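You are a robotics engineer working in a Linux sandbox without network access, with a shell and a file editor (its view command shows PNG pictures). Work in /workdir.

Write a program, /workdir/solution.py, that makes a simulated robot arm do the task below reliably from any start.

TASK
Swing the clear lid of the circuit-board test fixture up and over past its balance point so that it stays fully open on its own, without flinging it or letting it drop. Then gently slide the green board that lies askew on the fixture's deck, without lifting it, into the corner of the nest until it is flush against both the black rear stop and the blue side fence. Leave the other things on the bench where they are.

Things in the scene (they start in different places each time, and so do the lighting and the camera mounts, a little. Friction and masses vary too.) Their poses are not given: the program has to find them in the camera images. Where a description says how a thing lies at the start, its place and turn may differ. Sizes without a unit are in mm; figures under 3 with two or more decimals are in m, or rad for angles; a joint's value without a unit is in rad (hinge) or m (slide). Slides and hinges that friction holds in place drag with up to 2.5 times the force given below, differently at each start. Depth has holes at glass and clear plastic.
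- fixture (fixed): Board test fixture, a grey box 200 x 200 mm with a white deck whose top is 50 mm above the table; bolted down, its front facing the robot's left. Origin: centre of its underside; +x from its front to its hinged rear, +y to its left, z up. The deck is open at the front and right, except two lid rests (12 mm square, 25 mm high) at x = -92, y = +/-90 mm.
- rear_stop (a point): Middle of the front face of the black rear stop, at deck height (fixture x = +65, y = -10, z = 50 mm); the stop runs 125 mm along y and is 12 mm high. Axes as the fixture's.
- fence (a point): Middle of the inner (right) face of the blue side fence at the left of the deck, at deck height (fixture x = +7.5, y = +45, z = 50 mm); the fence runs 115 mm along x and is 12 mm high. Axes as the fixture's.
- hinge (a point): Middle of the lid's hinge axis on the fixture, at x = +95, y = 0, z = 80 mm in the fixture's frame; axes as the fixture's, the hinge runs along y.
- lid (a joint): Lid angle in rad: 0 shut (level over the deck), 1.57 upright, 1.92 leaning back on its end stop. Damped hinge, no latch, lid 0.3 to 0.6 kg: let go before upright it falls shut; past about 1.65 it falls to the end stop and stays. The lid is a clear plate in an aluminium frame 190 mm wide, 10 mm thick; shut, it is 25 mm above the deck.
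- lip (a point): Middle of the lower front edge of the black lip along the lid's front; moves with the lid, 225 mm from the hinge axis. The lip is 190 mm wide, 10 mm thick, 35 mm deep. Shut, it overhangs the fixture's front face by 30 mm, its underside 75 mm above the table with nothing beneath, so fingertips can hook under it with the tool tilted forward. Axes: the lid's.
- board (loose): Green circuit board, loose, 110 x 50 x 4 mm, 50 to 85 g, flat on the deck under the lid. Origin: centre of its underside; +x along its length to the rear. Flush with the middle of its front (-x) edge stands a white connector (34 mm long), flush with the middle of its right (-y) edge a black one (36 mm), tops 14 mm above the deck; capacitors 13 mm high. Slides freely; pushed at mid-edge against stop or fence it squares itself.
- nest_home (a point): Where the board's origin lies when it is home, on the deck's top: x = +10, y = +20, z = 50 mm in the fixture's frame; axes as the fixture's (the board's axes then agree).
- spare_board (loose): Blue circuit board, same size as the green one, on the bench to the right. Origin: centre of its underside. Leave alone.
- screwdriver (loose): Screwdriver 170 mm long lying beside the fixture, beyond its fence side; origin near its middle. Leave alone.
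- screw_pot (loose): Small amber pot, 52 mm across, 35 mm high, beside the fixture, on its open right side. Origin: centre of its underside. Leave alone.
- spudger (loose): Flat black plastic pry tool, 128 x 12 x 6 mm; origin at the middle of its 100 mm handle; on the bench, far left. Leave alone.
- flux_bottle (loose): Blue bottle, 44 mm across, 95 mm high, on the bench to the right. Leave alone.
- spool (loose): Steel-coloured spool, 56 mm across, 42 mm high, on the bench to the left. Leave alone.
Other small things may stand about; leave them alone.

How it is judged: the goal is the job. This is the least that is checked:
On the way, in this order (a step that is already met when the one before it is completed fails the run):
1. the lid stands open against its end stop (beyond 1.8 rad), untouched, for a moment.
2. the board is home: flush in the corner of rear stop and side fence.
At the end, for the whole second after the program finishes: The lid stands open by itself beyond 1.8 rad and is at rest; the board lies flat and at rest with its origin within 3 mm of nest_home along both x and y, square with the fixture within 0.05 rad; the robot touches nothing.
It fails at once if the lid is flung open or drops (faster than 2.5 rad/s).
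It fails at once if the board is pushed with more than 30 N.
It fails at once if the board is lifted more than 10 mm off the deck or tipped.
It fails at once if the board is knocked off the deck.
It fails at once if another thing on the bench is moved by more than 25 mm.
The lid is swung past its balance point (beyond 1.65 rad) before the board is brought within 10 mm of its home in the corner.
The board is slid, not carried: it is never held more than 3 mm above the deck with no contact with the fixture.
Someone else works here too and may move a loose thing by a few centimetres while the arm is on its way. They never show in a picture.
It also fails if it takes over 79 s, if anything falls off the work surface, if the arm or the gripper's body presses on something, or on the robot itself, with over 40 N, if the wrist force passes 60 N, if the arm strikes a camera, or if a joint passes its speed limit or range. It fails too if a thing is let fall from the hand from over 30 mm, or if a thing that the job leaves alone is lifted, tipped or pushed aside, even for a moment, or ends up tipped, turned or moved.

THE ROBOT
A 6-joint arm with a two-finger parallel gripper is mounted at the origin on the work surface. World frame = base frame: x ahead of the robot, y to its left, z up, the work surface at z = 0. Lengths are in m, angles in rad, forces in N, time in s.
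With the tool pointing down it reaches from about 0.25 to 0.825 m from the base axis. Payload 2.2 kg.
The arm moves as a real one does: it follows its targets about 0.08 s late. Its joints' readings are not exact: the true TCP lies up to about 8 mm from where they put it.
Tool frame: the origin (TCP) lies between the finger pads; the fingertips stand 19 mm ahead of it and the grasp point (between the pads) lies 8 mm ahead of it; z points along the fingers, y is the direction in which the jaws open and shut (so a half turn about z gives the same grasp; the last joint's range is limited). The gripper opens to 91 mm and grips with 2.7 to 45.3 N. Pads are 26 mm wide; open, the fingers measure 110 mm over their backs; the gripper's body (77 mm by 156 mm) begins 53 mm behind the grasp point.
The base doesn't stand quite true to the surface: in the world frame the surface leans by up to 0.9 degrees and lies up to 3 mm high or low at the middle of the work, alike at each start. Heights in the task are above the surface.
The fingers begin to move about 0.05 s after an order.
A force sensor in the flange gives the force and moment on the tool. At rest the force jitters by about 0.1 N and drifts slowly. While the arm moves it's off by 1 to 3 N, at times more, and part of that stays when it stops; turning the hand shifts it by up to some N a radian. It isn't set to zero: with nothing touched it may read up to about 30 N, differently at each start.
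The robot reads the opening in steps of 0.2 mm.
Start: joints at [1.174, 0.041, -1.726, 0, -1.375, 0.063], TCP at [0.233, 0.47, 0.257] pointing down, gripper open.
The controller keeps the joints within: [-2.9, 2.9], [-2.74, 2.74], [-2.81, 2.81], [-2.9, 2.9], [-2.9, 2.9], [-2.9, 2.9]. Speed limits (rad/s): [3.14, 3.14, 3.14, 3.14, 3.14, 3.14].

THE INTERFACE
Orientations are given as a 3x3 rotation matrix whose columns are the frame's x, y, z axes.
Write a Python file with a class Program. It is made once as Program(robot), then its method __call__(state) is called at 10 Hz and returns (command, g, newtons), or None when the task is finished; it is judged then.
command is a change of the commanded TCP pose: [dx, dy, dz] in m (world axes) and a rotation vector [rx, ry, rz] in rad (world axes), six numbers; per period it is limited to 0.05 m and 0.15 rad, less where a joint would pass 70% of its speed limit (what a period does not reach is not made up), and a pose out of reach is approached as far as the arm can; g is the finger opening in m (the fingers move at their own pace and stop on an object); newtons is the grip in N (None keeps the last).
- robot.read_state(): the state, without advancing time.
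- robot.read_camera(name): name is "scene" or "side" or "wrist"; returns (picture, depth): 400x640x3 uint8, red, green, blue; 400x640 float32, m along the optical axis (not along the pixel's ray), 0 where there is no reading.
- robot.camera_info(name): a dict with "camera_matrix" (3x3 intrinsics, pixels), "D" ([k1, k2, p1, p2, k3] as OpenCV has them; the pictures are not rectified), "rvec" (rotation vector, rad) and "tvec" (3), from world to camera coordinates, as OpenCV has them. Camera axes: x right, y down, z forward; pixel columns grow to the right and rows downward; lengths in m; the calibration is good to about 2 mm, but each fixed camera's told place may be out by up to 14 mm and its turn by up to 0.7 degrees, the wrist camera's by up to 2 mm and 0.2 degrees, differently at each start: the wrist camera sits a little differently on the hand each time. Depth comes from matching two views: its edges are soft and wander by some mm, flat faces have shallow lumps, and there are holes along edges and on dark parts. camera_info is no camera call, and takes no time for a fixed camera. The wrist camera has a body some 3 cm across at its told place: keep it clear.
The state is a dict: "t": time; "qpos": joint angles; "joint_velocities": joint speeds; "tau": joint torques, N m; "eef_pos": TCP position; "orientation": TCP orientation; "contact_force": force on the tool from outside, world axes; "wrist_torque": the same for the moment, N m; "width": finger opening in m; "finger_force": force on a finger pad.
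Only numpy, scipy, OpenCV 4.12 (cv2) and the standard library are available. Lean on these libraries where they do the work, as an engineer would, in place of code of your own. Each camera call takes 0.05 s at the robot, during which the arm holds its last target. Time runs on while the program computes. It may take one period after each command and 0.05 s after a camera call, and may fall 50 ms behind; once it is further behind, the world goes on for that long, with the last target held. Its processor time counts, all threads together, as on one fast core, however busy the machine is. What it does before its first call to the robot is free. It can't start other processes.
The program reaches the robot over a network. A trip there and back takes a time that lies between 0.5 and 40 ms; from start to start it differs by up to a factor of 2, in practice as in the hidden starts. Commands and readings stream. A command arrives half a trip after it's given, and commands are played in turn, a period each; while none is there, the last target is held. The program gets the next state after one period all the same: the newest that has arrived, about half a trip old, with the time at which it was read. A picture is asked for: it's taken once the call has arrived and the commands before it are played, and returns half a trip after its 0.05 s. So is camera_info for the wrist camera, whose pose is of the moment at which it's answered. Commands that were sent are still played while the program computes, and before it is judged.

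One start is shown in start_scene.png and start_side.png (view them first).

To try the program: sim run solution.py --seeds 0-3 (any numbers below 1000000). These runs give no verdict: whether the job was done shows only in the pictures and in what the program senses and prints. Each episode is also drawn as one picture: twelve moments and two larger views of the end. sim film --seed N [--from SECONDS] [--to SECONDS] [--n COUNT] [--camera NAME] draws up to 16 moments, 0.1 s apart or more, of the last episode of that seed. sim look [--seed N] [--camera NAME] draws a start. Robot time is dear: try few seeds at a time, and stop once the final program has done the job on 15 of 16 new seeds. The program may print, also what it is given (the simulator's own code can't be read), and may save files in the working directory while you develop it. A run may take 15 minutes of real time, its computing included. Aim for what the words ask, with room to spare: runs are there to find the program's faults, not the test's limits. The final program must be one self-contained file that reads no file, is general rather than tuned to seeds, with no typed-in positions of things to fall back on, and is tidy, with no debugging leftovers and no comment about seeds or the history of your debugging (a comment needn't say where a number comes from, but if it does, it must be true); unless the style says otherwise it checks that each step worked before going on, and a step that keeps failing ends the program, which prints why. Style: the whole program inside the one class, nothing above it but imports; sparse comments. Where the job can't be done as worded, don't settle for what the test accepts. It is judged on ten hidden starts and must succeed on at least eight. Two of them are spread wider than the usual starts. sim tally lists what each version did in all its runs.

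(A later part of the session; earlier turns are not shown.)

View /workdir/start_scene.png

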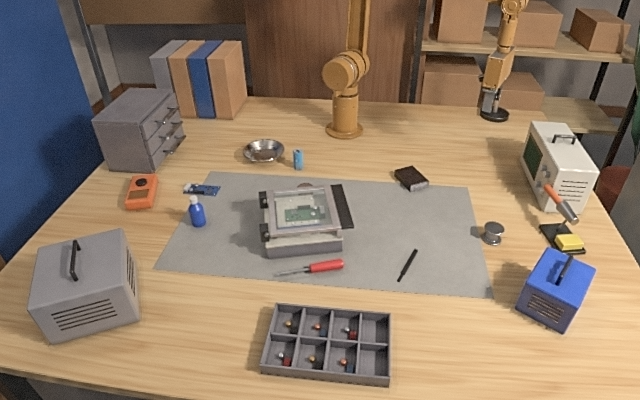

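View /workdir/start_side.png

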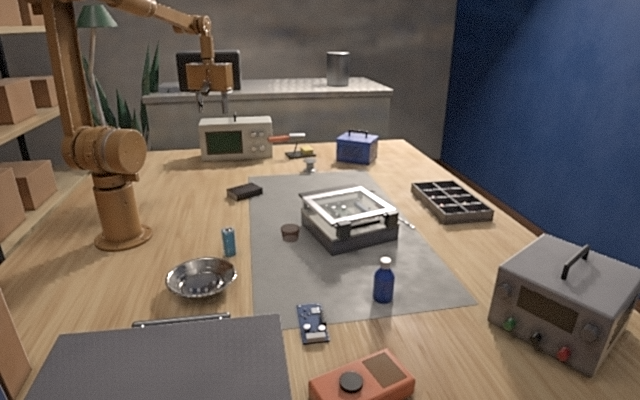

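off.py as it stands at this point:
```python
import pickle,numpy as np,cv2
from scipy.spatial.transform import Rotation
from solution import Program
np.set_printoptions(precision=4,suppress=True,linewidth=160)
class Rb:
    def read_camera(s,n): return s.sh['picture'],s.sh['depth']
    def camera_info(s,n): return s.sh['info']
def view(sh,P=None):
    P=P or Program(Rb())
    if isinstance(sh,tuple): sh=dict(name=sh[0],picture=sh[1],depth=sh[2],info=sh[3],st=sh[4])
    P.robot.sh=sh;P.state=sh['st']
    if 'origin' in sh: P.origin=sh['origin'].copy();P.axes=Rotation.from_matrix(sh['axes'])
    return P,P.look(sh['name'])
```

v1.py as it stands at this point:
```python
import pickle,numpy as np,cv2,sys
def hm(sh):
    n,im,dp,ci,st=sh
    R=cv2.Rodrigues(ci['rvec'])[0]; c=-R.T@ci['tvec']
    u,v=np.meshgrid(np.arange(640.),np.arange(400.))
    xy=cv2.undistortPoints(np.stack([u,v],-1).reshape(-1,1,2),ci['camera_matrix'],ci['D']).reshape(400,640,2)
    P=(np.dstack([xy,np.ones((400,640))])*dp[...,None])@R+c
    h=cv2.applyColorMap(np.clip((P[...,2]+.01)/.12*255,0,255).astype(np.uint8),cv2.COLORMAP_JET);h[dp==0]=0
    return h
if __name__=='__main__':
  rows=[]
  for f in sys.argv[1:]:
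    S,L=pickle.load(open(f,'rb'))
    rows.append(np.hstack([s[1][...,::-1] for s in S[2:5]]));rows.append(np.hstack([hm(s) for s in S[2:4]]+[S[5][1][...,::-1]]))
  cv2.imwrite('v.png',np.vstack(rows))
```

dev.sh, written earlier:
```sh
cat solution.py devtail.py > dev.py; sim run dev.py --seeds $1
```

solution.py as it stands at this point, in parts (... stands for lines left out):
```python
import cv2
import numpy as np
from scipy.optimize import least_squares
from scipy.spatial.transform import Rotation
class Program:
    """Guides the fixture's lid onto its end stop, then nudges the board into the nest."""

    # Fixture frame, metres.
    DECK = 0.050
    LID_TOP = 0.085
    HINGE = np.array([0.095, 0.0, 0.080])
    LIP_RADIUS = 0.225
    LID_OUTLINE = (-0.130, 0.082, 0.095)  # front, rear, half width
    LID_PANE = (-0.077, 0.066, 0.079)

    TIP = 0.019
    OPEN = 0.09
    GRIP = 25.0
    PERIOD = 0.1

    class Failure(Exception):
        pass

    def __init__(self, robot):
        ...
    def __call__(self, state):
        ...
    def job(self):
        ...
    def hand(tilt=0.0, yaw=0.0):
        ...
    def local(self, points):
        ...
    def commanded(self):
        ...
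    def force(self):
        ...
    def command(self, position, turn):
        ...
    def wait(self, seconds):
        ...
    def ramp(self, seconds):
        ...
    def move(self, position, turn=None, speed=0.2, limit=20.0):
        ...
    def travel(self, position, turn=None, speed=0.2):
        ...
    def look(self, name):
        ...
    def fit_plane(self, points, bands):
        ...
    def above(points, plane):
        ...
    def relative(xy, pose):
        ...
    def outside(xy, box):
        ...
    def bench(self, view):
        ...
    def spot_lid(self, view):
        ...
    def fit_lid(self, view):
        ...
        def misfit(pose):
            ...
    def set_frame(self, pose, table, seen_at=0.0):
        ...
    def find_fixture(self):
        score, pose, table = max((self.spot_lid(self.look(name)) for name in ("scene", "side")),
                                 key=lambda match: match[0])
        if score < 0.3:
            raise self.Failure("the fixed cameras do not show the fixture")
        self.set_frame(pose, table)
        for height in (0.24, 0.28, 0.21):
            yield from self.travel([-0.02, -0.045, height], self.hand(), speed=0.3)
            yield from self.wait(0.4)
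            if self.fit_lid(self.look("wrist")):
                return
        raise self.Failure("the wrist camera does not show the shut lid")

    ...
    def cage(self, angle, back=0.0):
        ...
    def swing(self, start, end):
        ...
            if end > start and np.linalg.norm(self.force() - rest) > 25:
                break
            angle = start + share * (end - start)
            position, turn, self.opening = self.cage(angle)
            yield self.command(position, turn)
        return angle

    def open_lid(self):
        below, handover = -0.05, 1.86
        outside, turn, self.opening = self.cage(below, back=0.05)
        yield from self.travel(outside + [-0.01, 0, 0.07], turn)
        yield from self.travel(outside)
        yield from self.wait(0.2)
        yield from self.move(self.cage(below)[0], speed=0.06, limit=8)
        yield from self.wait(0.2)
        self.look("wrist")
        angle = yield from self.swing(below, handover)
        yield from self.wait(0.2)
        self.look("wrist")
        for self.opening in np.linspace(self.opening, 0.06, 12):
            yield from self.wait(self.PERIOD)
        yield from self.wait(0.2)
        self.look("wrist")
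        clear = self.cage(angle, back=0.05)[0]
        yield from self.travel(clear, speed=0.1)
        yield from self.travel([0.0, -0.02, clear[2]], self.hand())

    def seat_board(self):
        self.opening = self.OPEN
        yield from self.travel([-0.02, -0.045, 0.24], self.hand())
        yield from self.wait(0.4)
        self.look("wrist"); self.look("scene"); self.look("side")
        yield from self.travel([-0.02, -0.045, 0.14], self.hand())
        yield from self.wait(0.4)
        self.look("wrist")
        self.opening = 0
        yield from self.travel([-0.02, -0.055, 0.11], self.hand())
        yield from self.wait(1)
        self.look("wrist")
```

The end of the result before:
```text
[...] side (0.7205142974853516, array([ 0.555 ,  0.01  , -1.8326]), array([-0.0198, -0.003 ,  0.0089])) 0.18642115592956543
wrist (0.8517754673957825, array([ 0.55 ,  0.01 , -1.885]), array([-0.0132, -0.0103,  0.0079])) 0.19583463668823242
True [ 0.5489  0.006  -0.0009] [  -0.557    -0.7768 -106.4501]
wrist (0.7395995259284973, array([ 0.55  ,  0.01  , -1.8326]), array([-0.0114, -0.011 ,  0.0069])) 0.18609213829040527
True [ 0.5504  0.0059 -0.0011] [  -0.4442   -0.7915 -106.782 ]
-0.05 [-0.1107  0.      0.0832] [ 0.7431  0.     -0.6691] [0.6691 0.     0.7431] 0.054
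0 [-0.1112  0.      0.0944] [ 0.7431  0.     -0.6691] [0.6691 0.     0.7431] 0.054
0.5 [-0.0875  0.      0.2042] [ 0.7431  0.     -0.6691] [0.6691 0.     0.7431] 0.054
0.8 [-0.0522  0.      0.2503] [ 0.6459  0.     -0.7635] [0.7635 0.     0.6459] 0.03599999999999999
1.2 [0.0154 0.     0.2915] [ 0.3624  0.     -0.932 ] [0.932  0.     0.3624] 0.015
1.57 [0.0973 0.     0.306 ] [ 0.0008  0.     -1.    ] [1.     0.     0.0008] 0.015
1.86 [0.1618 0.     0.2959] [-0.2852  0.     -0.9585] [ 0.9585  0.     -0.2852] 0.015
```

```bash
cd /workdir; bash dev.sh 0-1
```

```text
seed 0: ran (23.17 s, 0.79 s of it while the program computed)
  peaks (forces smoothed over 0.04 s; joint_speed as a share of its limit): {'wrist_N': 7.23, 'joint_speed': 0.28}
  printed:
    /workdir/data/r_38_551.pkl fixture [ 0.5508  0.0059 -0.0009] [  -0.6226   -0.8585 -106.6497]
seed 1: ran (23.32 s, 0.81 s of it while the program computed)
  peaks (forces smoothed over 0.04 s; joint_speed as a share of its limit): {'wrist_N': 5.4, 'joint_speed': 0.34}
  printed:
    /workdir/data/r_10_643.pkl fixture [ 0.6434 -0.0734 -0.0043] [ -1.185   -0.3702 -74.5921]
seed 0 drawn, picture: /workdir/pics/film_7_0.png
seed 1 drawn, picture: /workdir/pics/film_7_1.png
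2 run
```

View /workdir/pics/film_7_0.png

```bash
cd /workdir; cat > v4.py <<'E'
from off import *
from v1 import hm
import sys
rows=[]
for f in sys.argv[1:]:
    S,L=pickle.load(open(f,'rb'))
    W=[s for s in S if s['name']=='wrist'][1:]
    rows.append(np.hstack([s['picture'][...,::-1] for s in W[:3]]));rows.append(np.hstack([s['picture'][...,::-1] for s in W[3:6]]))
cv2.imwrite('v.png',np.vstack(rows))
for l in L[::3]:
    print('%.1f'%l['t'],((l['eef_pos']-l['origin'])@l['axes']*1000).round(1),(l['contact_force']@l['orientation']-L[0]['contact_force']@L[0]['orientation']).round(1),round(l['width']*1000,1),round(l['g']*1000,1),round(l['finger_force'],1),l['qpos'].round(2))
E
python3 v4.py data/r_10_643.pkl data/r_38_551.pkl
```

View /workdir/v.png

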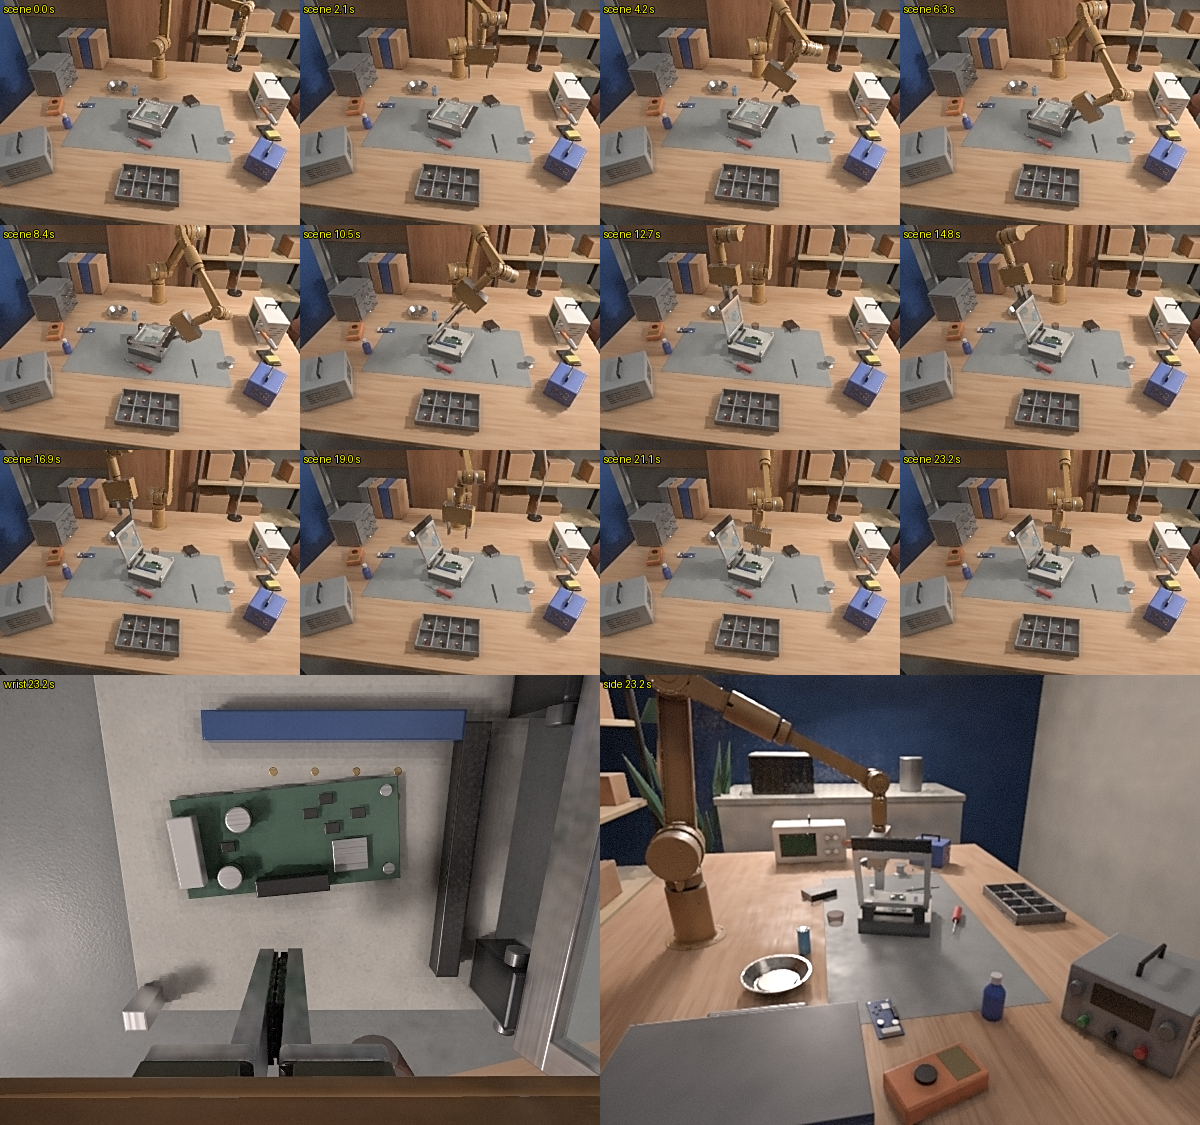

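```text
0.0 [-362.8 -424.   235.4] [0. 0. 0.] 91.3 90.0 0.0 [ 1.17  0.04 -1.73  0.   -1.37  0.06]
0.9 [-355.7 -414.7  236.7] [-0.9 -1.   0.9] 90.1 90.0 0.0 [ 1.15  0.03 -1.74  0.   -1.37  0.08]
1.2 [-312.2 -365.8  237.4] [ 0.7 -2.8  0.3] 89.9 90.0 0.0 [ 1.04 -0.05 -1.81  0.   -1.37  0.14]
1.5 [-245.7 -291.6  238.6] [ 1.2 -3.4  0.2] 89.9 90.0 0.0 [ 0.84 -0.12 -1.88  0.   -1.38  0.21]
1.8 [-168.7 -207.6  239.7] [ 1.6 -2.   0.5] 89.9 90.0 0.0 [ 0.6  -0.15 -1.9   0.   -1.39  0.27]
2.1 [ -93.7 -131.6  237.9] [-0.5 -4.3 -0.4] 89.9 90.0 0.0 [ 0.36 -0.1  -1.87  0.   -1.39  0.32]
2.4 [-39.9 -72.8 238.6] [ 0.6 -4.4  1.4] 89.9 90.0 0.0 [ 0.2  -0.03 -1.8   0.   -1.39  0.38]
2.7 [-19.3 -46.2 240.1] [ 0.7 -3.9  1. ] 89.9 90.0 0.0 [ 0.14  0.01 -1.75  0.   -1.39  0.4 ]
3.0 [-18.1 -51.5 258.4] [ 0.3 -3.7  0.1] 89.9 54.0 0.0 [ 0.14  0.02 -1.75  0.   -1.39  0.41]
3.7 [-26.1 -48.5 254.6] [-0.  -2.9 -0.2] 70.8 54.0 0.0 [ 0.18  0.05 -1.73 -0.04 -1.4   0.46]
4.0 [-62.7 -35.5 236. ] [-0.6 -7.2 -2. ] 54.2 54.0 0.0 [ 0.32  0.21 -1.63 -0.22 -1.48  0.63]
4.3 [-110.4  -18.1  211.3] [ 0.6 -9.5 -2.7] 54.0 54.0 0.0 [ 0.45  0.45 -1.45 -0.4  -1.64  0.78]
4.6 [-148.4   -4.1  190.7] [  0.6 -11.4  -4. ] 54.0 54.0 0.0 [ 0.52  0.68 -1.27 -0.52 -1.8   0.84]
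4.9 [-158.2   -0.1  183.7] [  0.3 -11.2  -5.6] 54.0 54.0 0.0 [ 0.54  0.74 -1.21 -0.55 -1.85  0.86]
5.2 [-152.6    0.3  139. ] [  2.1 -11.1  -4.4] 54.0 54.0 0.0 [ 0.53  0.77 -1.26 -0.55 -1.78  0.89]
5.5 [-148.1    0.   117.1] [  0.3 -11.1  -4.9] 54.0 54.0 0.0 [ 0.53  0.79 -1.27 -0.55 -1.75  0.91]
5.8 [-145.1   -0.   112.9] [  0.7 -11.3  -5.6] 54.0 54.0 0.0 [ 0.52  0.79 -1.28 -0.55 -1.74  0.91]
6.1 [-132.6   -1.1  101.5] [  0.1 -12.   -5.4] 54.0 54.0 0.0 [ 0.51  0.78 -1.32 -0.55 -1.71  0.91]
6.4 [-118.    -0.2   90. ] [ -0.5 -12.1  -4.8] 54.0 54.0 0.0 [ 0.5   0.77 -1.36 -0.56 -1.68  0.92]
6.7 [-110.9   -0.    83.9] [  0.4 -11.6  -5.2] 54.0 54.0 0.0 [ 0.49  0.77 -1.38 -0.56 -1.66  0.92]
7.1 [-110.9    0.1   83.9] [  0.1 -12.   -5.3] 54.0 54.0 0.0 [ 0.49  0.77 -1.38 -0.56 -1.66  0.92]
7.4 [-111.4    0.6   86.7] [  0.6 -12.4  -5.1] 54.0 54.0 0.0 [ 0.49  0.76 -1.38 -0.56 -1.66  0.92]
7.7 [-110.7   -0.2   94.1] [  3.1 -16.9  -6.4] 54.0 54.0 2.3 [ 0.49  0.75 -1.38 -0.56 -1.67  0.92]
8.0 [-110.4   -0.3  106.3] [  4.5 -16.2  -5.2] 54.0 54.0 2.2 [ 0.49  0.74 -1.38 -0.56 -1.69  0.91]
8.3 [-109.7   -1.2  122.7] [  1.7 -12.8  -2.5] 54.0 54.0 1.1 [ 0.49  0.72 -1.37 -0.56 -1.71  0.89]
8.6 [-108.7   -0.9  142.2] [  0.  -14.2  -1.7] 54.0 54.0 1.1 [ 0.49  0.69 -1.37 -0.57 -1.73  0.88]
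8.9 [-103.9   -0.1  163.5] [ -2.9 -13.5  -2.6] 54.0 54.0 1.3 [ 0.48  0.66 -1.37 -0.57 -1.75  0.86]
9.2 [-97.5   1.5 187.4] [ -0.7 -14.6  -2.9] 54.0 54.0 1.1 [ 0.48  0.63 -1.37 -0.58 -1.77  0.83]
9.5 [-87.7   1.8 210. ] [  3.7 -15.5  -6.3] 52.6 48.1 1.5 [ 0.47  0.59 -1.38 -0.59 -1.79  0.81]
9.8 [-73.1  -0.  229.7] [  2.6 -14.3  -6.7] 45.7 40.8 1.2 [ 0.45  0.54 -1.4  -0.59 -1.79  0.78]
10.1 [-57.6  -0.1 245.9] [  2.8 -15.1  -2.9] 38.2 33.4 0.9 [ 0.41  0.47 -1.43 -0.55 -1.75  0.74]
10.4 [-40.   -0.3 261.4] [  1.1 -12.9  -2.2] 30.8 26.0 0.8 [ 0.37  0.4  -1.47 -0.51 -1.72  0.7 ]
10.7 [-20.6  -0.2 275.2] [  0.8 -11.4  -1.1] 23.4 18.6 0.7 [ 0.33  0.32 -1.5  -0.46 -1.68  0.65]
11.0 [  1.1   0.  286.8] [ 0.7 -9.3 -0.8] 16.1 15.0 0.6 [ 0.26  0.24 -1.53 -0.38 -1.62  0.58]
11.3 [ 25.7   0.1 296.2] [-0.5 -8.2  0.2] 15.0 15.0 0.6 [ 0.18  0.17 -1.56 -0.3  -1.57  0.49]
11.6 [ 50.7   0.1 302.9] [ 0.4 -5.9 -1.3] 15.0 15.0 0.4 [ 0.09  0.12 -1.59 -0.2  -1.53  0.4 ]
11.9 [ 74.8   0.1 306.7] [ 2.1 -5.1  0. ] 15.0 15.0 0.2 [ 0.    0.08 -1.6  -0.11 -1.5   0.3 ]
12.2 [ 97.1   0.1 307.7] [ 0.2 -4.5 -0.4] 15.0 15.0 0.1 [-0.09  0.05 -1.62 -0.02 -1.48  0.21]
12.5 [116.5   0.1 306.5] [-0.2 -4.6 -0.4] 15.0 15.0 0.0 [-0.17  0.04 -1.62  0.07 -1.48  0.12]
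12.8 [132.8   0.1 303.9] [-0.3 -1.8 -0.2] 15.0 15.0 0.2 [-0.24  0.04 -1.63  0.14 -1.48  0.04]
13.1 [145.9   1.1 303.3] [-0.2 -1.  -0.4] 15.0 15.0 0.2 [-0.3   0.04 -1.63  0.2  -1.48 -0.02]
13.4 [155.3   0.4 299.1] [-0.2 -0.7 -1. ] 15.0 15.0 0.3 [-0.34  0.05 -1.63  0.24 -1.48 -0.07]
13.7 [160.4   0.1 296.9] [ 0.9 -0.1 -0.6] 15.0 15.0 0.4 [-0.36  0.06 -1.63  0.27 -1.49 -0.09]
14.0 [161.5  -0.  296.5] [ 0.8 -0.1 -0.6] 15.0 15.0 0.4 [-0.36  0.06 -1.63  0.27 -1.49 -0.1 ]
14.5 [161.5  -0.1 296.4] [1.1 0.  0.3] 19.1 27.3 0.3 [-0.36  0.06 -1.63  0.27 -1.49 -0.1 ]
14.8 [161.4  -0.2 296.4] [ 0.5 -0.7  0.1] 31.2 39.5 0.0 [-0.36  0.06 -1.63  0.27 -1.49 -0.1 ]
15.1 [161.4  -0.2 296.4] [ 0.3 -1.1  0.2] 43.5 51.8 0.0 [-0.36  0.06 -1.63  0.27 -1.49 -0.1 ]
15.4 [161.4  -0.2 296.5] [ 0.5 -0.6 -0.1] 55.8 60.0 0.0 [-0.36  0.06 -1.63  0.27 -1.49 -0.1 ]
15.8 [161.4  -0.3 296.5] [ 0.5 -0.8  0.1] 60.0 60.0 0.0 [-0.36  0.06 -1.63  0.27 -1.49 -0.1 ]
16.1 [165.3  -1.  308.1] [ 1.1 -0.5 -0.1] 60.0 60.0 0.0 [-0.37  0.06 -1.61  0.27 -1.52 -0.1 ]
16.4 [173.    0.3 335.5] [ 0.1  0.7 -0.1] 60.0 60.0 0.0 [-0.38  0.05 -1.56  0.27 -1.57 -0.1 ]
16.7 [173.5  -0.1 345.8] [-0.   0.  -0.1] 60.0 60.0 0.0 [-0.38  0.05 -1.54  0.27 -1.59 -0.08]
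17.0 [126.3  -4.5 349.6] [-0.4 -0.7 -0.2] 60.0 60.0 0.0 [-0.25  0.02 -1.56  0.19 -1.56  0.04]
17.3 [ 55.9 -14.2 350.4] [ 0.9 -2.6 -0.7] 60.0 60.0 0.0 [-0.05  0.02 -1.57  0.08 -1.55  0.24]
17.6 [  5.8 -20.2 347.2] [-0.5 -5.   1. ] 60.0 90.0 0.0 [ 0.08  0.04 -1.55 -0.   -1.55  0.37]
17.9 [ -3.3 -21.4 333.4] [ 1.1 -4.6 -0.3] 79.3 90.0 0.0 [ 0.1   0.05 -1.57 -0.01 -1.53  0.4 ]
18.2 [-13.3 -35.2 275.6] [ 0.3 -2.9  1.1] 89.9 90.0 0.0 [ 0.13  0.05 -1.69 -0.01 -1.43  0.42]
18.5 [-19.9 -44.6 240.8] [ 0.7 -3.9  0.4] 89.9 90.0 0.0 [ 0.15  0.05 -1.75 -0.01 -1.36  0.44]
18.8 [-20.2 -44.5 241.3] [ 0.2 -3.7 -0.1] 89.9 90.0 0.0 [ 0.15  0.04 -1.76 -0.01 -1.35  0.44]
19.4 [-20.6 -44.2 225.3] [ 0.3 -3.4  0.3] 89.9 90.0 0.0 [ 0.15  0.05 -1.78 -0.01 -1.32  0.44]
19.7 [-20.8 -45.3 164.4] [-0.  -4.4  1.6] 89.9 90.0 0.0 [ 0.15  0.1  -1.85 -0.01 -1.2   0.44]
20.0 [-20.9 -45.6 141.1] [ 0.7 -3.6 -0.5] 89.9 90.0 0.0 [ 0.15  0.12 -1.88 -0.01 -1.16  0.44]
20.4 [-20.9 -45.5 140.3] [ 0.2 -3.6 -0.6] 89.6 0 0.0 [ 0.15  0.13 -1.88 -0.01 -1.15  0.44]
20.7 [-19.2 -52.6 116.5] [ 1.3 -4.2  1. ] 59.6 0 0.0 [ 0.15  0.14 -1.92 -0.01 -1.1   0.45]
21.0 [-19.9 -55.4 110. ] [ 0.4 -3.7 -0.3] 26.4 0 0.0 [ 0.15  0.14 -1.93 -0.01 -1.09  0.45]
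21.3 [-20.2 -55.5 110. ] [ 0.5 -4.1 -0.1] 0.5 0 0.0 [ 0.15  0.14 -1.93 -0.01 -1.09  0.45]
21.6 [-20.  -55.4 110. ] [ 0.5 -3.6 -0.3] 0.5 0 0.0 [ 0.15  0.14 -1.93 -0.01 -1.09  0.45]
```

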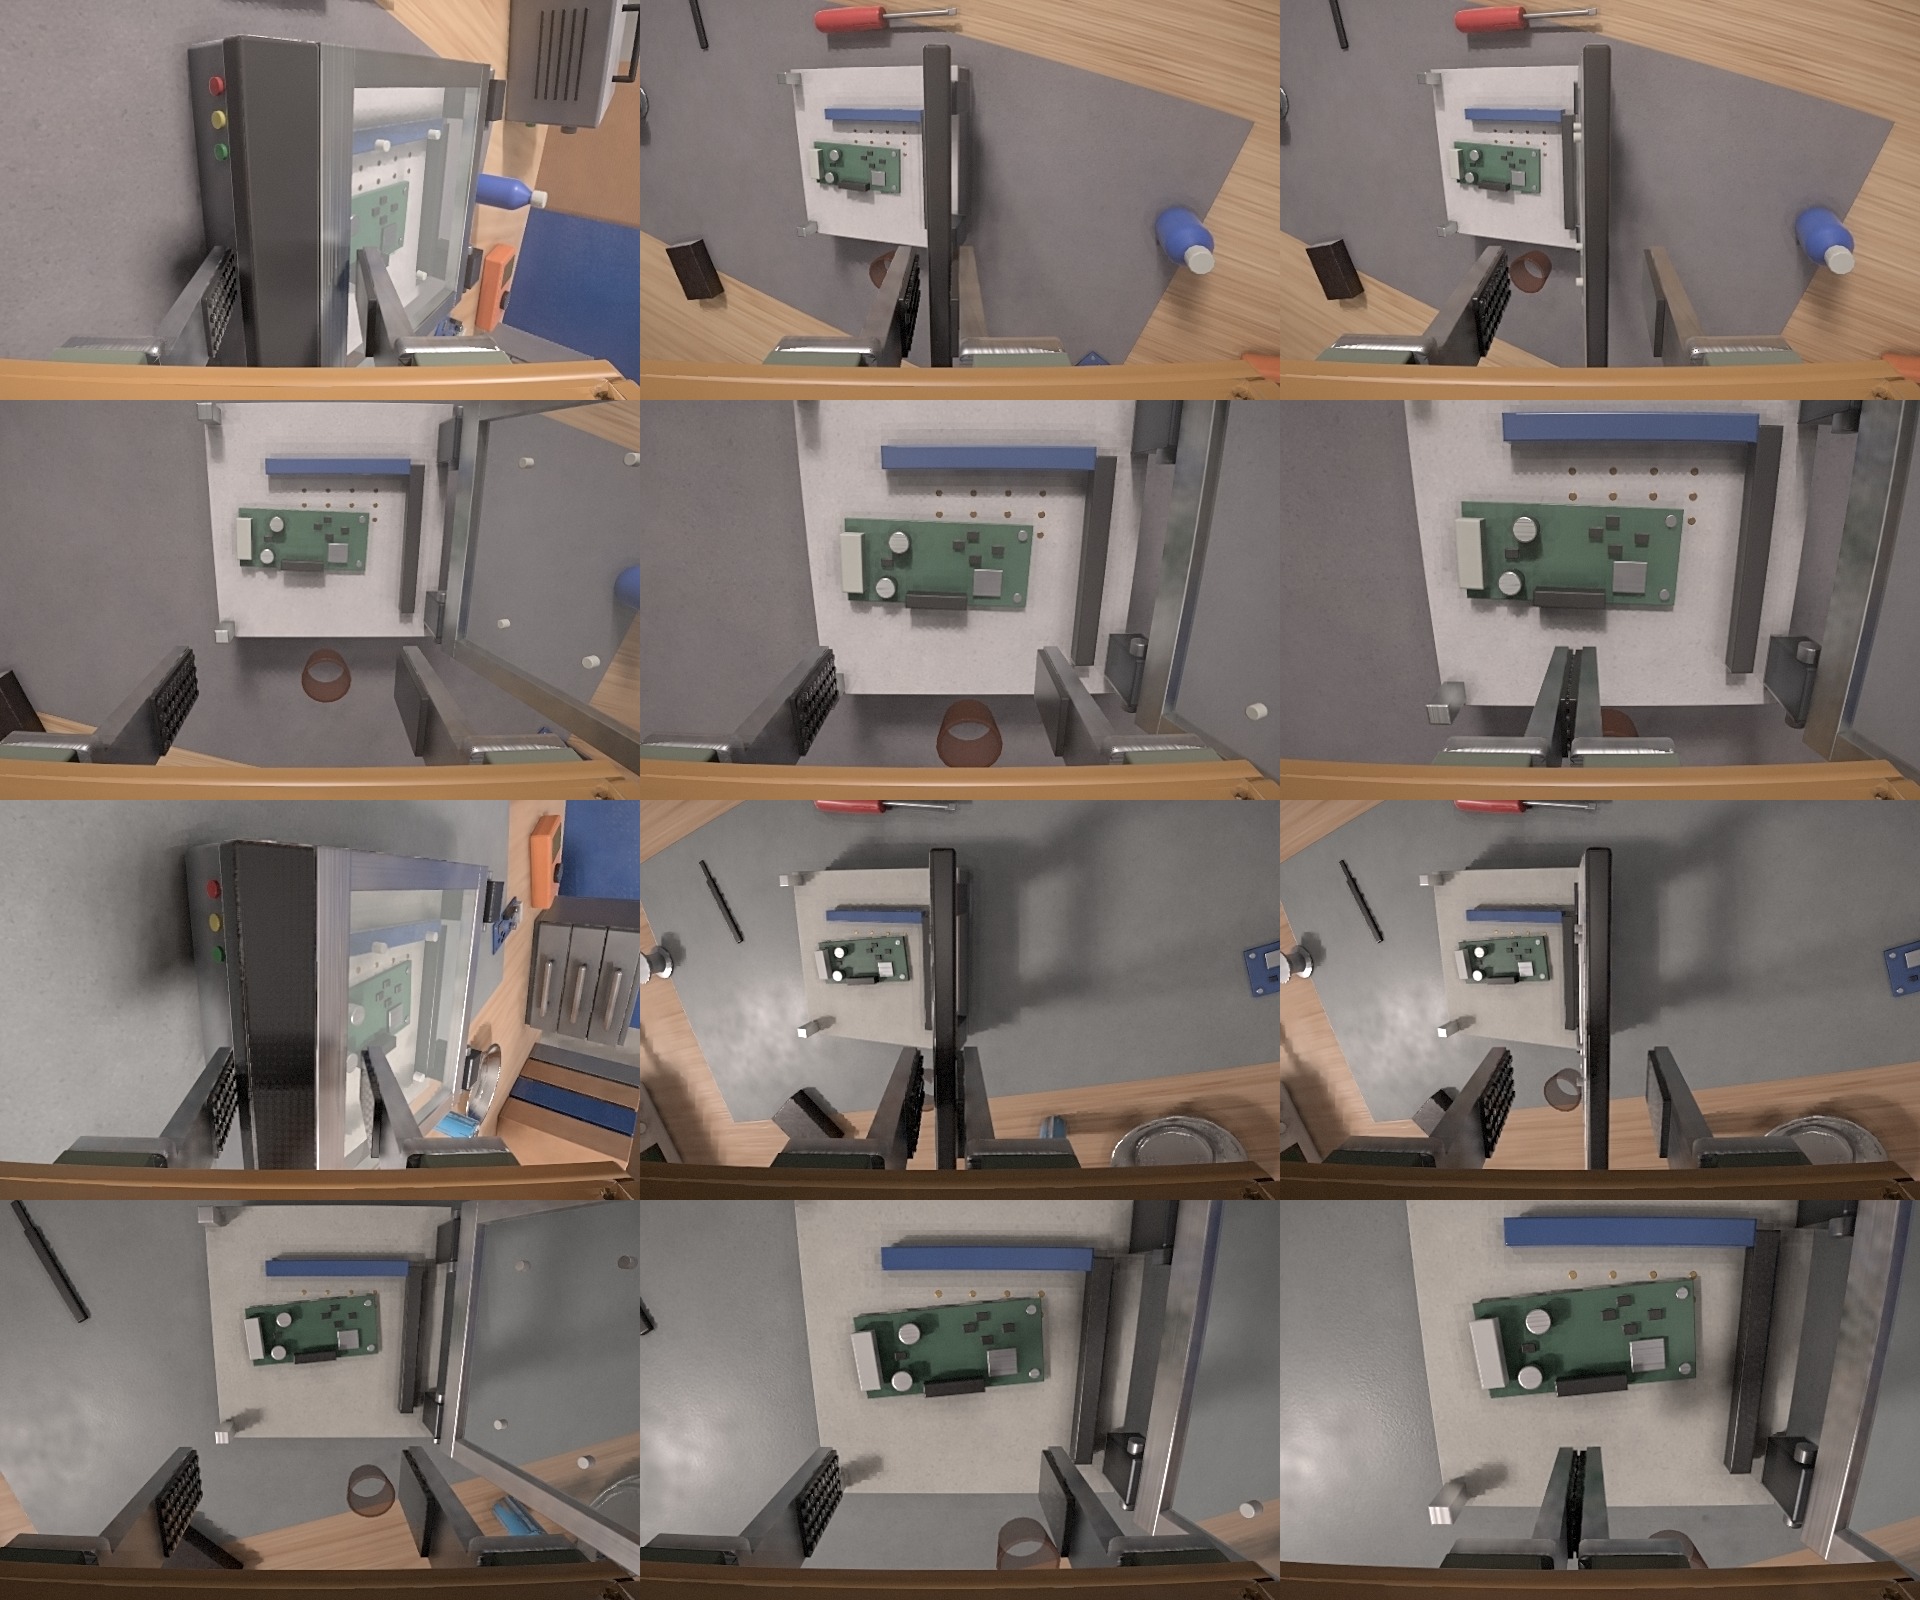

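```bash
cd /workdir; cat > v5.py <<'E'
from off import *
import sys
rows=[]
for f in sys.argv[1:]:
    S,L=pickle.load(open(f,'rb'))
    A=np.vstack([np.c_[l['orientation'],np.eye(3)[:,2]] for l in L]);b=np.concatenate([l['contact_force'] for l in L]);w=np.linalg.lstsq(A,b,rcond=None)[0];print(w,(A@w-b).std())
    for sh in S[-5:-4]+S[-2:]:
        P,v=view(sh);Q=P.local(v['points']);ok=v['valid']&(abs(Q[...,2]-.05)<.005)&(abs(Q[...,:2]).max(-1)<.095)
        print(P.fit_plane(Q[ok],(.003,.002,.0015)),P.local(v['eye']))
    sh=S[-2];P,v=view(sh);Q=P.local(v['points'])
    r=[]
    for z in (.054,.062):
        x,y=np.meshgrid(np.arange(-.11,.11,1/3000),np.arange(.1,-.11,-1/3000))
        W=P.origin+P.axes.apply(np.stack([x,y,x*0+z],-1).reshape(-1,3));i=sh['info']
        uv=cv2.projectPoints(W,i['rvec'],i['tvec'],i['camera_matrix'],i['D'])[0].reshape(*x.shape,2).astype(np.float32)
        im=cv2.remap(sh['picture'][...,::-1],uv,None,cv2.INTER_CUBIC)
        if z>.06:
            h=cv2.remap(np.where(v['valid'],Q[...,2],0).astype(np.float32),uv,None,cv2.INTER_NEAREST)
            h=cv2.applyColorMap(np.clip((h-.045)/.025*255,0,255).astype(np.uint8),cv2.COLORMAP_JET)
            for m in (im,h):
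              cv2.line(m,(0,165),(660,165),(0,0,255));cv2.line(m,(525,0),(525,630),(0,0,255))
            r+= [im,h]
        else:
            g=im.astype(np.float32);g=(g[...,1]-(g[...,0]+g[...,2])/2)/(g.sum(-1)+30)
            r.append(cv2.cvtColor(np.clip(g*1500+60,0,255).astype(np.uint8),cv2.COLOR_GRAY2BGR))
    rows.append(np.hstack(r))
cv2.imwrite('v.png',np.vstack(rows))
E
python3 v5.py data/r_10_643.pkl data/r_38_551.pkl
```

View /workdir/v.png

```text
[-4.3697  6.0665 -3.9195 -7.6249] 1.2997225596111925
[ 0.0008 -0.0006  0.0501] [-0.0104  0.0362  0.3733]
[0.0005 0.0006 0.0504] [-0.0114  0.0363  0.2731]
[0.0003 0.0009 0.0505] [-0.0104  0.0257  0.2422]
[  8.7221  -3.2141  -0.9812 -13.1229] 1.1078896602273205
[ 0.0001 -0.0008  0.0503] [-0.0104  0.0363  0.3739]
[ 0.0002 -0.0014  0.0495] [-0.0112  0.0354  0.273 ]
[-0.0003 -0.0008  0.0498] [-0.0104  0.0257  0.2423]
```

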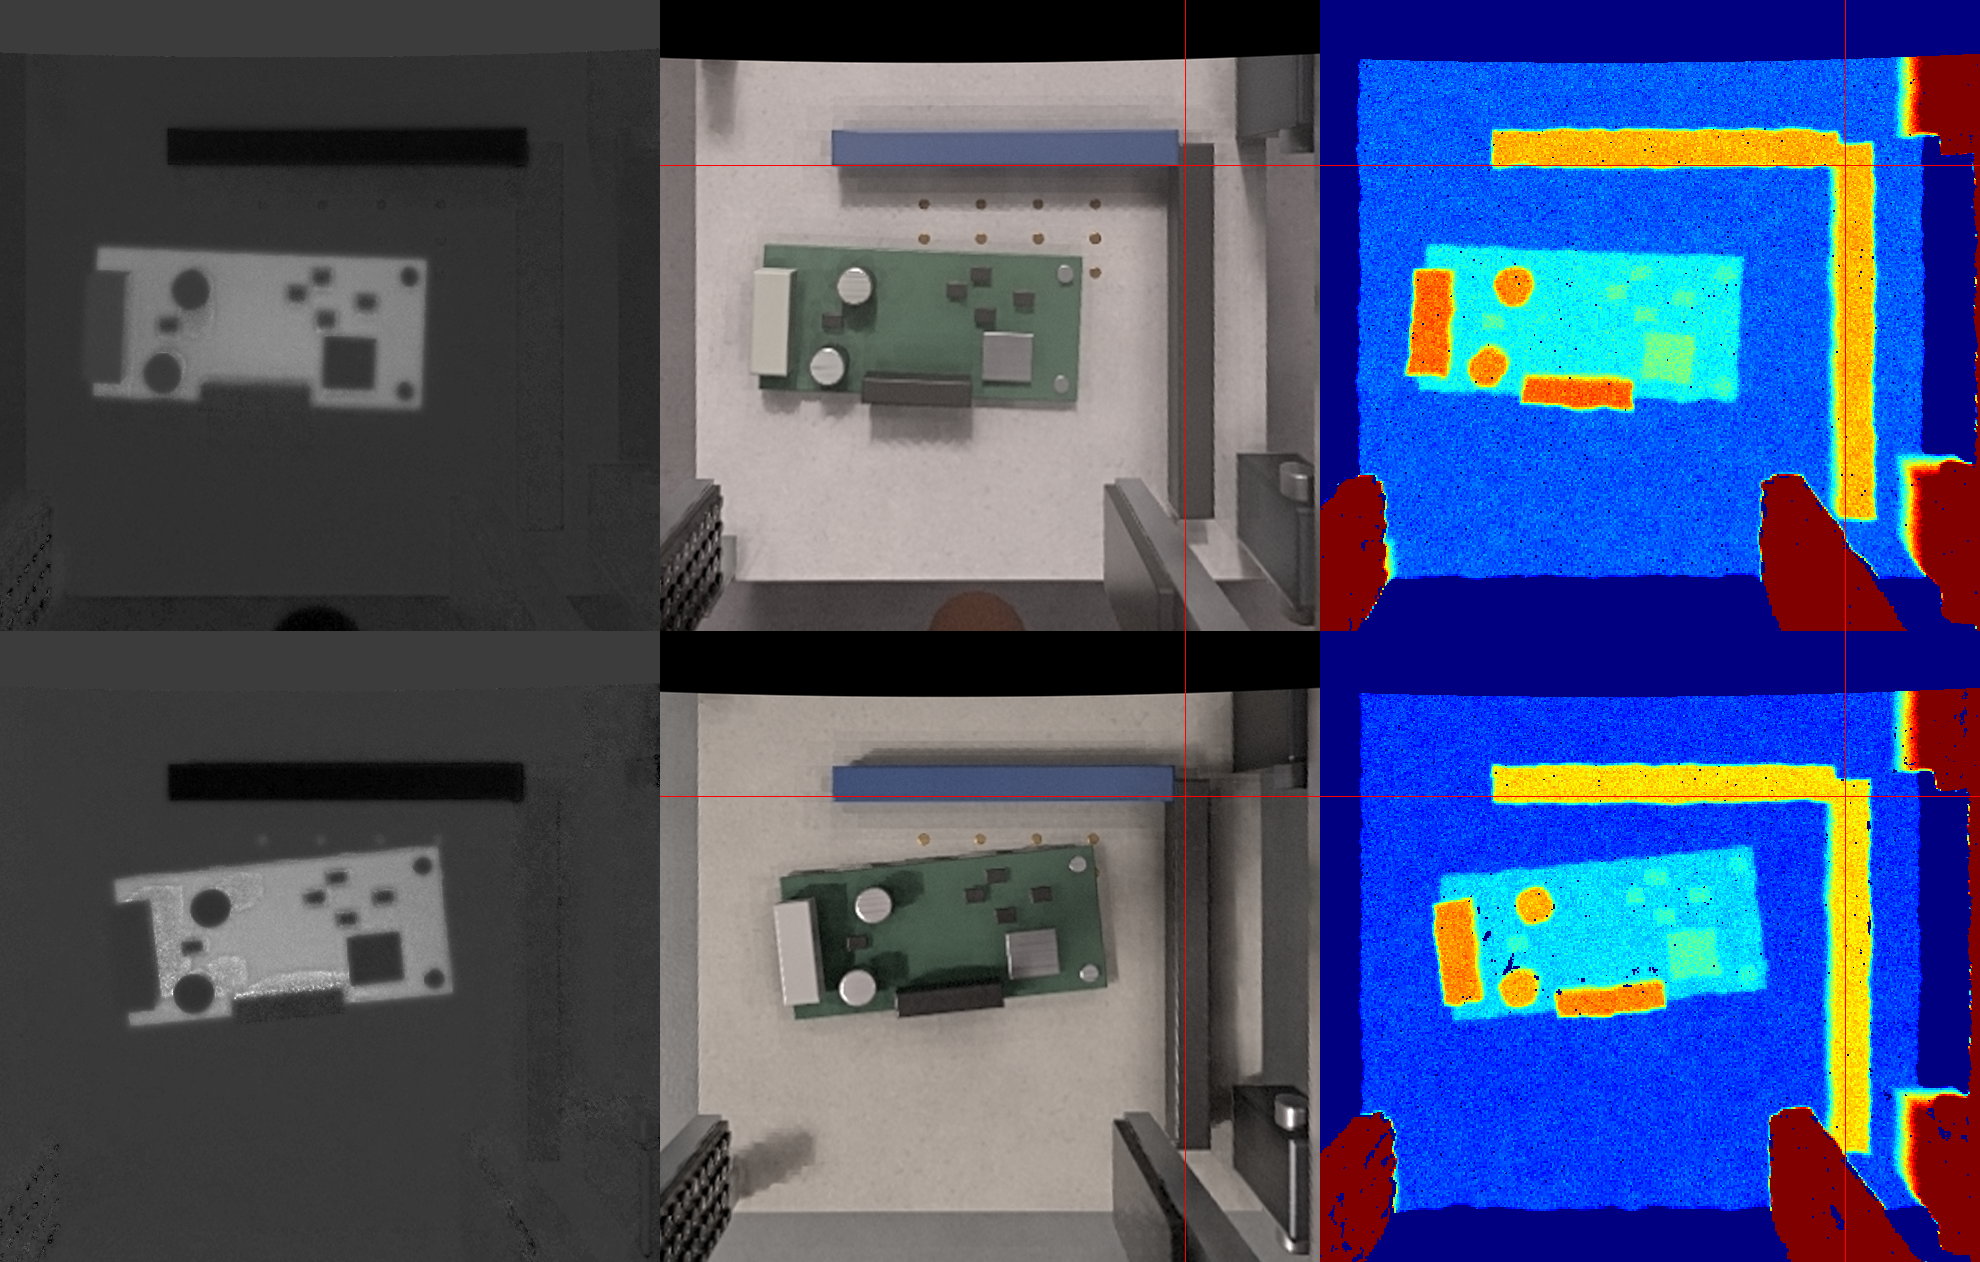

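```bash
cd /workdir; python3 - <<'E'
s=open('solution.py').read()
s=s.replace('''    LID_OUTLINE = (-0.130, 0.082, 0.095)  # front, rear, half width
    LID_PANE = (-0.077, 0.066, 0.079)

    TIP = 0.019
''','''    LID_OUTLINE = (-0.128, 0.0845, 0.095)  # front, rear, half width
    LID_PANE = (-0.0745, 0.0685, 0.079)
    FENCE_CENTRE = np.array([0.0075, 0.051])
    FENCE_HALF = np.array([0.0575, 0.006])
    FENCE_TOP = 0.062
    BOARD_HALF = np.array([0.055, 0.025])
    BOARD_TOP = 0.054
    HOME = np.array([0.010, 0.020])

    TIP = 0.019
    PUSH_OPENING = 0.008
    PUSHER_HALF = np.array([0.013, 0.013])
''')
a=s.index("    def open_lid(self):")
s=s[:a]+'''    def open_lid(self):
        below, handover = -0.05, 1.86
        for _ in range(3):
            outside, turn, self.opening = self.cage(below, back=0.05)
            waiting = outside + [-0.01, 0, 0.07]
            yield from self.travel(waiting, turn)
            yield from self.travel(outside)
            yield from self.wait(0.2)
            angle = below
            if (yield from self.move(self.cage(below)[0], speed=0.05, limit=8)):
                angle = yield from self.swing(below, handover)
            if angle > 1.75:
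                yield from self.release_lid(angle)
            else:
                yield from self.swing(angle, below)
                yield from self.travel(outside, speed=0.1)
                yield from self.travel(waiting)
            self.opening = self.OPEN
            yield from self.travel(self.OVERVIEW, self.hand())
            yield from self.wait(0.4)
            view = self.look("wrist")
            if self.lid_is_open(view):
                return
            if not self.fit_lid(view):
                raise self.Failure("the lid is neither fully open nor shut")
        raise self.Failure("the lid would not open")

    def release_lid(self, angle):
        """Parts the fingers slowly, so that the lid rides the rear one down to its stop."""
        yield from self.wait(0.2)
        for self.opening in np.linspace(self.opening, 0.06, 12):
            yield from self.wait(self.PERIOD)
        yield from self.wait(0.2)
        clear = self.cage(angle, back=0.05)[0]
        yield from self.travel(clear, speed=0.1)
        yield from self.travel([0.0, -0.02, clear[2]], self.hand())

    def lid_is_open(self, view):
        x, y, z = (self.local(view["points"][view["valid"]]) - self.HINGE).T
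        radius = np.hypot(x, z)
        rails = (np.abs(np.abs(y) - 0.087) < 0.006) & (x > -0.01) & (z > 0.05) & (radius < 0.22)
        if rails.sum() < 100:
            return False
        angle = np.median(np.arctan2(z[rails], -x[rails]) + 0.005 / radius[rails])
        print(f"Lid at {angle:.2f} rad")
        return angle > 1.82

    # ---- Board ----

    def find_patch(self, view, channel, height, region, half):
        """Pose of a green or blue rectangle of known size that lies level at a known height."""
        rays, eye = view["rays"] @ self.axes.as_matrix(), self.local(view["eye"])
        xy = (eye + rays * ((height - eye[2]) / rays[..., 2:]))[..., :2]
        colour = view["picture"] * (170 / np.median(view["picture"][self.on_deck(view)], axis=0))
        total = colour.sum(axis=-1)
        purity = (3 * colour[..., channel] - total) / (total + 30)
        others = np.delete(colour, channel, axis=-1).max(axis=-1)
        purity[~region(xy) | (colour[..., channel] < others)] = 0
        purity = cv2.medianBlur(purity.astype(np.float32), 3)
        if np.count_nonzero(purity > 0.07) < 500:
            return None
        mask = (purity > np.median(purity[purity > 0.07]) / 2).astype(np.uint8)
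        _, labels, stats, _ = cv2.connectedComponentsWithStats(cv2.dilate(mask, np.ones((5, 5))))
        mask[labels != 1 + np.argmax(stats[1:, cv2.CC_STAT_AREA])] = 0
        centre, size, degrees = cv2.minAreaRect(xy[mask > 0].astype(np.float32))
        if np.abs(np.sort(size)[::-1] - 2 * half).max() > 0.008:
            return None
        yaw = np.radians((degrees + 90 * (size[0] > size[1])) % 180 - 90)
        edge = xy[cv2.morphologyEx(mask, cv2.MORPH_GRADIENT, np.ones((3, 3))) > 0]
        box = (-half[0], half[0], half[1])
        fit = least_squares(lambda pose: self.outside(self.relative(edge, pose), box),
                            np.r_[centre, yaw], loss="cauchy", f_scale=0.001, x_scale=[1, 1, 20])
        return fit.x

    def on_deck(self, view):
        points = self.local(view["points"])
        deck = (view["valid"] & (np.abs(points[..., :2]).max(axis=-1) < 0.095)
                & (np.abs(points[..., 2] - self.DECK) < 0.004))
        if deck.sum() < 2000:
            raise self.Failure("the deck is not where it should be")
        return deck

    def fit_nest(self, view):
        """Ties the fixture's frame to the deck and the fence as this view shows them."""
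        deck = self.fit_plane(self.local(view["points"][self.on_deck(view)]), (0.002, 0.0015))
        self.origin = self.origin + self.axes.apply([0, 0, deck[2] - self.DECK])
        fence = self.find_patch(
            view, 2, self.FENCE_TOP,
            lambda xy: (np.abs(xy - self.FENCE_CENTRE) < self.FENCE_HALF + 0.015).all(axis=-1),
            self.FENCE_HALF)
        if fence is None:
            return False
        centre = self.origin + self.axes.apply(np.r_[fence[:2], 0])
        self.axes = self.axes * Rotation.from_euler("z", fence[2])
        self.origin = centre - self.axes.apply(np.r_[self.FENCE_CENTRE, 0])
        return True

    def find_board(self, view):
        return self.find_patch(view, 1, self.BOARD_TOP, lambda xy: np.abs(xy).max(axis=-1) < 0.14,
                               self.BOARD_HALF)

    def survey(self):
        """The board's pose, seen from straight above the fence."""
        for x, z in ((0.0, 0.14), (-0.03, 0.20), (0.0, 0.24)):
            yield from self.travel([x, -0.032, z], self.hand())
            yield from self.wait(0.4)
            view = self.look("wrist")
            board = self.find_board(view) if self.fit_nest(view) else None
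            if board is not None:
                return board
        raise self.Failure("the wrist camera does not show both board and fence")

    def push_start(self, board, axis):
        """Where the fingers come down: just off the middle of the front (0) or right (1) edge."""
        inward = Rotation.from_euler("z", board[2]).as_matrix()[:2, axis]
        start = board[:2] - self.BOARD_HALF[axis] * inward
        start[axis] -= (np.abs(inward) @ self.PUSHER_HALF + 0.007) / inward[axis]
        return start

    def push(self, board, axis):
        """Slides the board along one of the fixture's axes until it is felt to seat."""
        low, high = self.DECK + self.TIP + 0.004, self.DECK + self.TIP + 0.028
        start = self.push_start(board, axis)
        yield from self.travel(np.r_[start, high], self.hand())
        yield from self.wait(0.3)
        again = self.find_board(self.look("wrist"))
        if again is not None and np.linalg.norm(self.push_start(again, axis) - start) > 0.005:
            return
        if (yield from self.move(np.r_[start, low], speed=0.025, limit=5)):
            yield from self.wait(0.2)
            seated = self.HOME[axis] - self.BOARD_HALF[axis] - self.PUSHER_HALF[axis]
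            yield from self.press(axis, seated)
            yield from self.travel(self.commanded()[0] - 0.008 * np.eye(3)[axis], speed=0.03)
            yield from self.wait(0.2)
        yield from self.travel(np.r_[self.commanded()[0][:2], high], speed=0.1)

    def press(self, axis, seated):
        """Advances, slowing to a creep near the seated position, until the board resists."""
        position, turn = self.commanded()
        direction = self.axes.as_matrix()[:, axis]
        rest = self.state["contact_force"]
        while position[axis] < seated + 0.008:
            change = self.state["contact_force"] - rest
            if -change @ direction > 4.5 or np.linalg.norm(change) > 9:
                break
            speed = np.clip(1.5 * (seated - position[axis] - 0.002), 0.004, 0.02)
            position[axis] += speed * self.PERIOD
            yield self.command(position, turn)
        yield from self.wait(0.2)

    def seat_board(self):
        self.opening = self.PUSH_OPENING
        for pushes in range(9):
            board = yield from self.survey()
            gaps = self.HOME - board[:2]
            print(f"Board {1000 * gaps[0]:.1f} mm from the stop, {1000 * gaps[1]:.1f} mm from "
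                  f"the fence, turned {board[2]:.3f} rad")
            square = abs(board[2]) < 0.015
            if square and gaps.max() < 0.0008:
                print("Done: the lid is open and the board is home")
                return
            if self.state["t"] > 68:
                break
            yield from self.push(board, 0 if square and gaps[1] < min(gaps[0], 0.003) else 1)
        raise self.Failure("the board would not seat")
'''
s=s.replace('''    HOME = np.array([0.010, 0.020])
''','''    HOME = np.array([0.010, 0.020])
    OVERVIEW = np.array([-0.02, -0.045, 0.24])
''')
s=s.replace('''        for height in (0.24, 0.28, 0.21):
            yield from self.travel([-0.02, -0.045, height], self.hand(), speed=0.3)''','''        for rise in (0.0, 0.05, -0.03):
            yield from self.travel(self.OVERVIEW + [0, 0, rise], self.hand(), speed=0.3)''')
open('solution.py','w').write(s)
E
python3 - <<'E'
from off import *
import time
for f in ('r_10_643','r_38_551'):
    S,L=pickle.load(open(f'data/{f}.pkl','rb'))
    P,v=view(S[2]);o=P.origin;P.fit_lid(v);print(P.origin)
    for s in S[-5:-4]+S[-2:]:
        t=time.time();P,v=view(s);print(P.lid_is_open(v),P.fit_nest(v),P.origin,P.axes.as_euler('xyz',degrees=True),P.find_board(v),time.time()-t)
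E
```

```text
[ 0.6427 -0.0711 -0.0043]
Lid at 1.90 rad
True True [ 0.6426 -0.0712 -0.0042] [ -1.1843  -0.3723 -74.6938] [-0.0215 -0.0087 -0.0417] 0.22089767456054688
False True [ 0.6424 -0.0711 -0.0039] [ -1.1852  -0.3693 -74.5501] [-0.0213 -0.0086 -0.0415] 0.2015228271484375
False True [ 0.6424 -0.0708 -0.0038] [ -1.1868  -0.3644 -74.3136] [-0.0215 -0.0086 -0.047 ] 0.15264558792114258
[ 0.5514  0.0081 -0.0009]
Lid at 1.89 rad
True True [ 0.5505  0.0084 -0.0006] [  -0.625    -0.8567 -106.485 ] [-0.0138 -0.      0.098 ] 0.1598801612854004
False True [ 0.5501  0.009  -0.0014] [  -0.6235   -0.8578 -106.5846] [-0.0134 -0.      0.101 ] 0.13311076164245605
False True [ 0.5499  0.0092 -0.0011] [  -0.6243   -0.8572 -106.5315] [-0.0132  0.0001  0.0997] 0.1537773609161377
```

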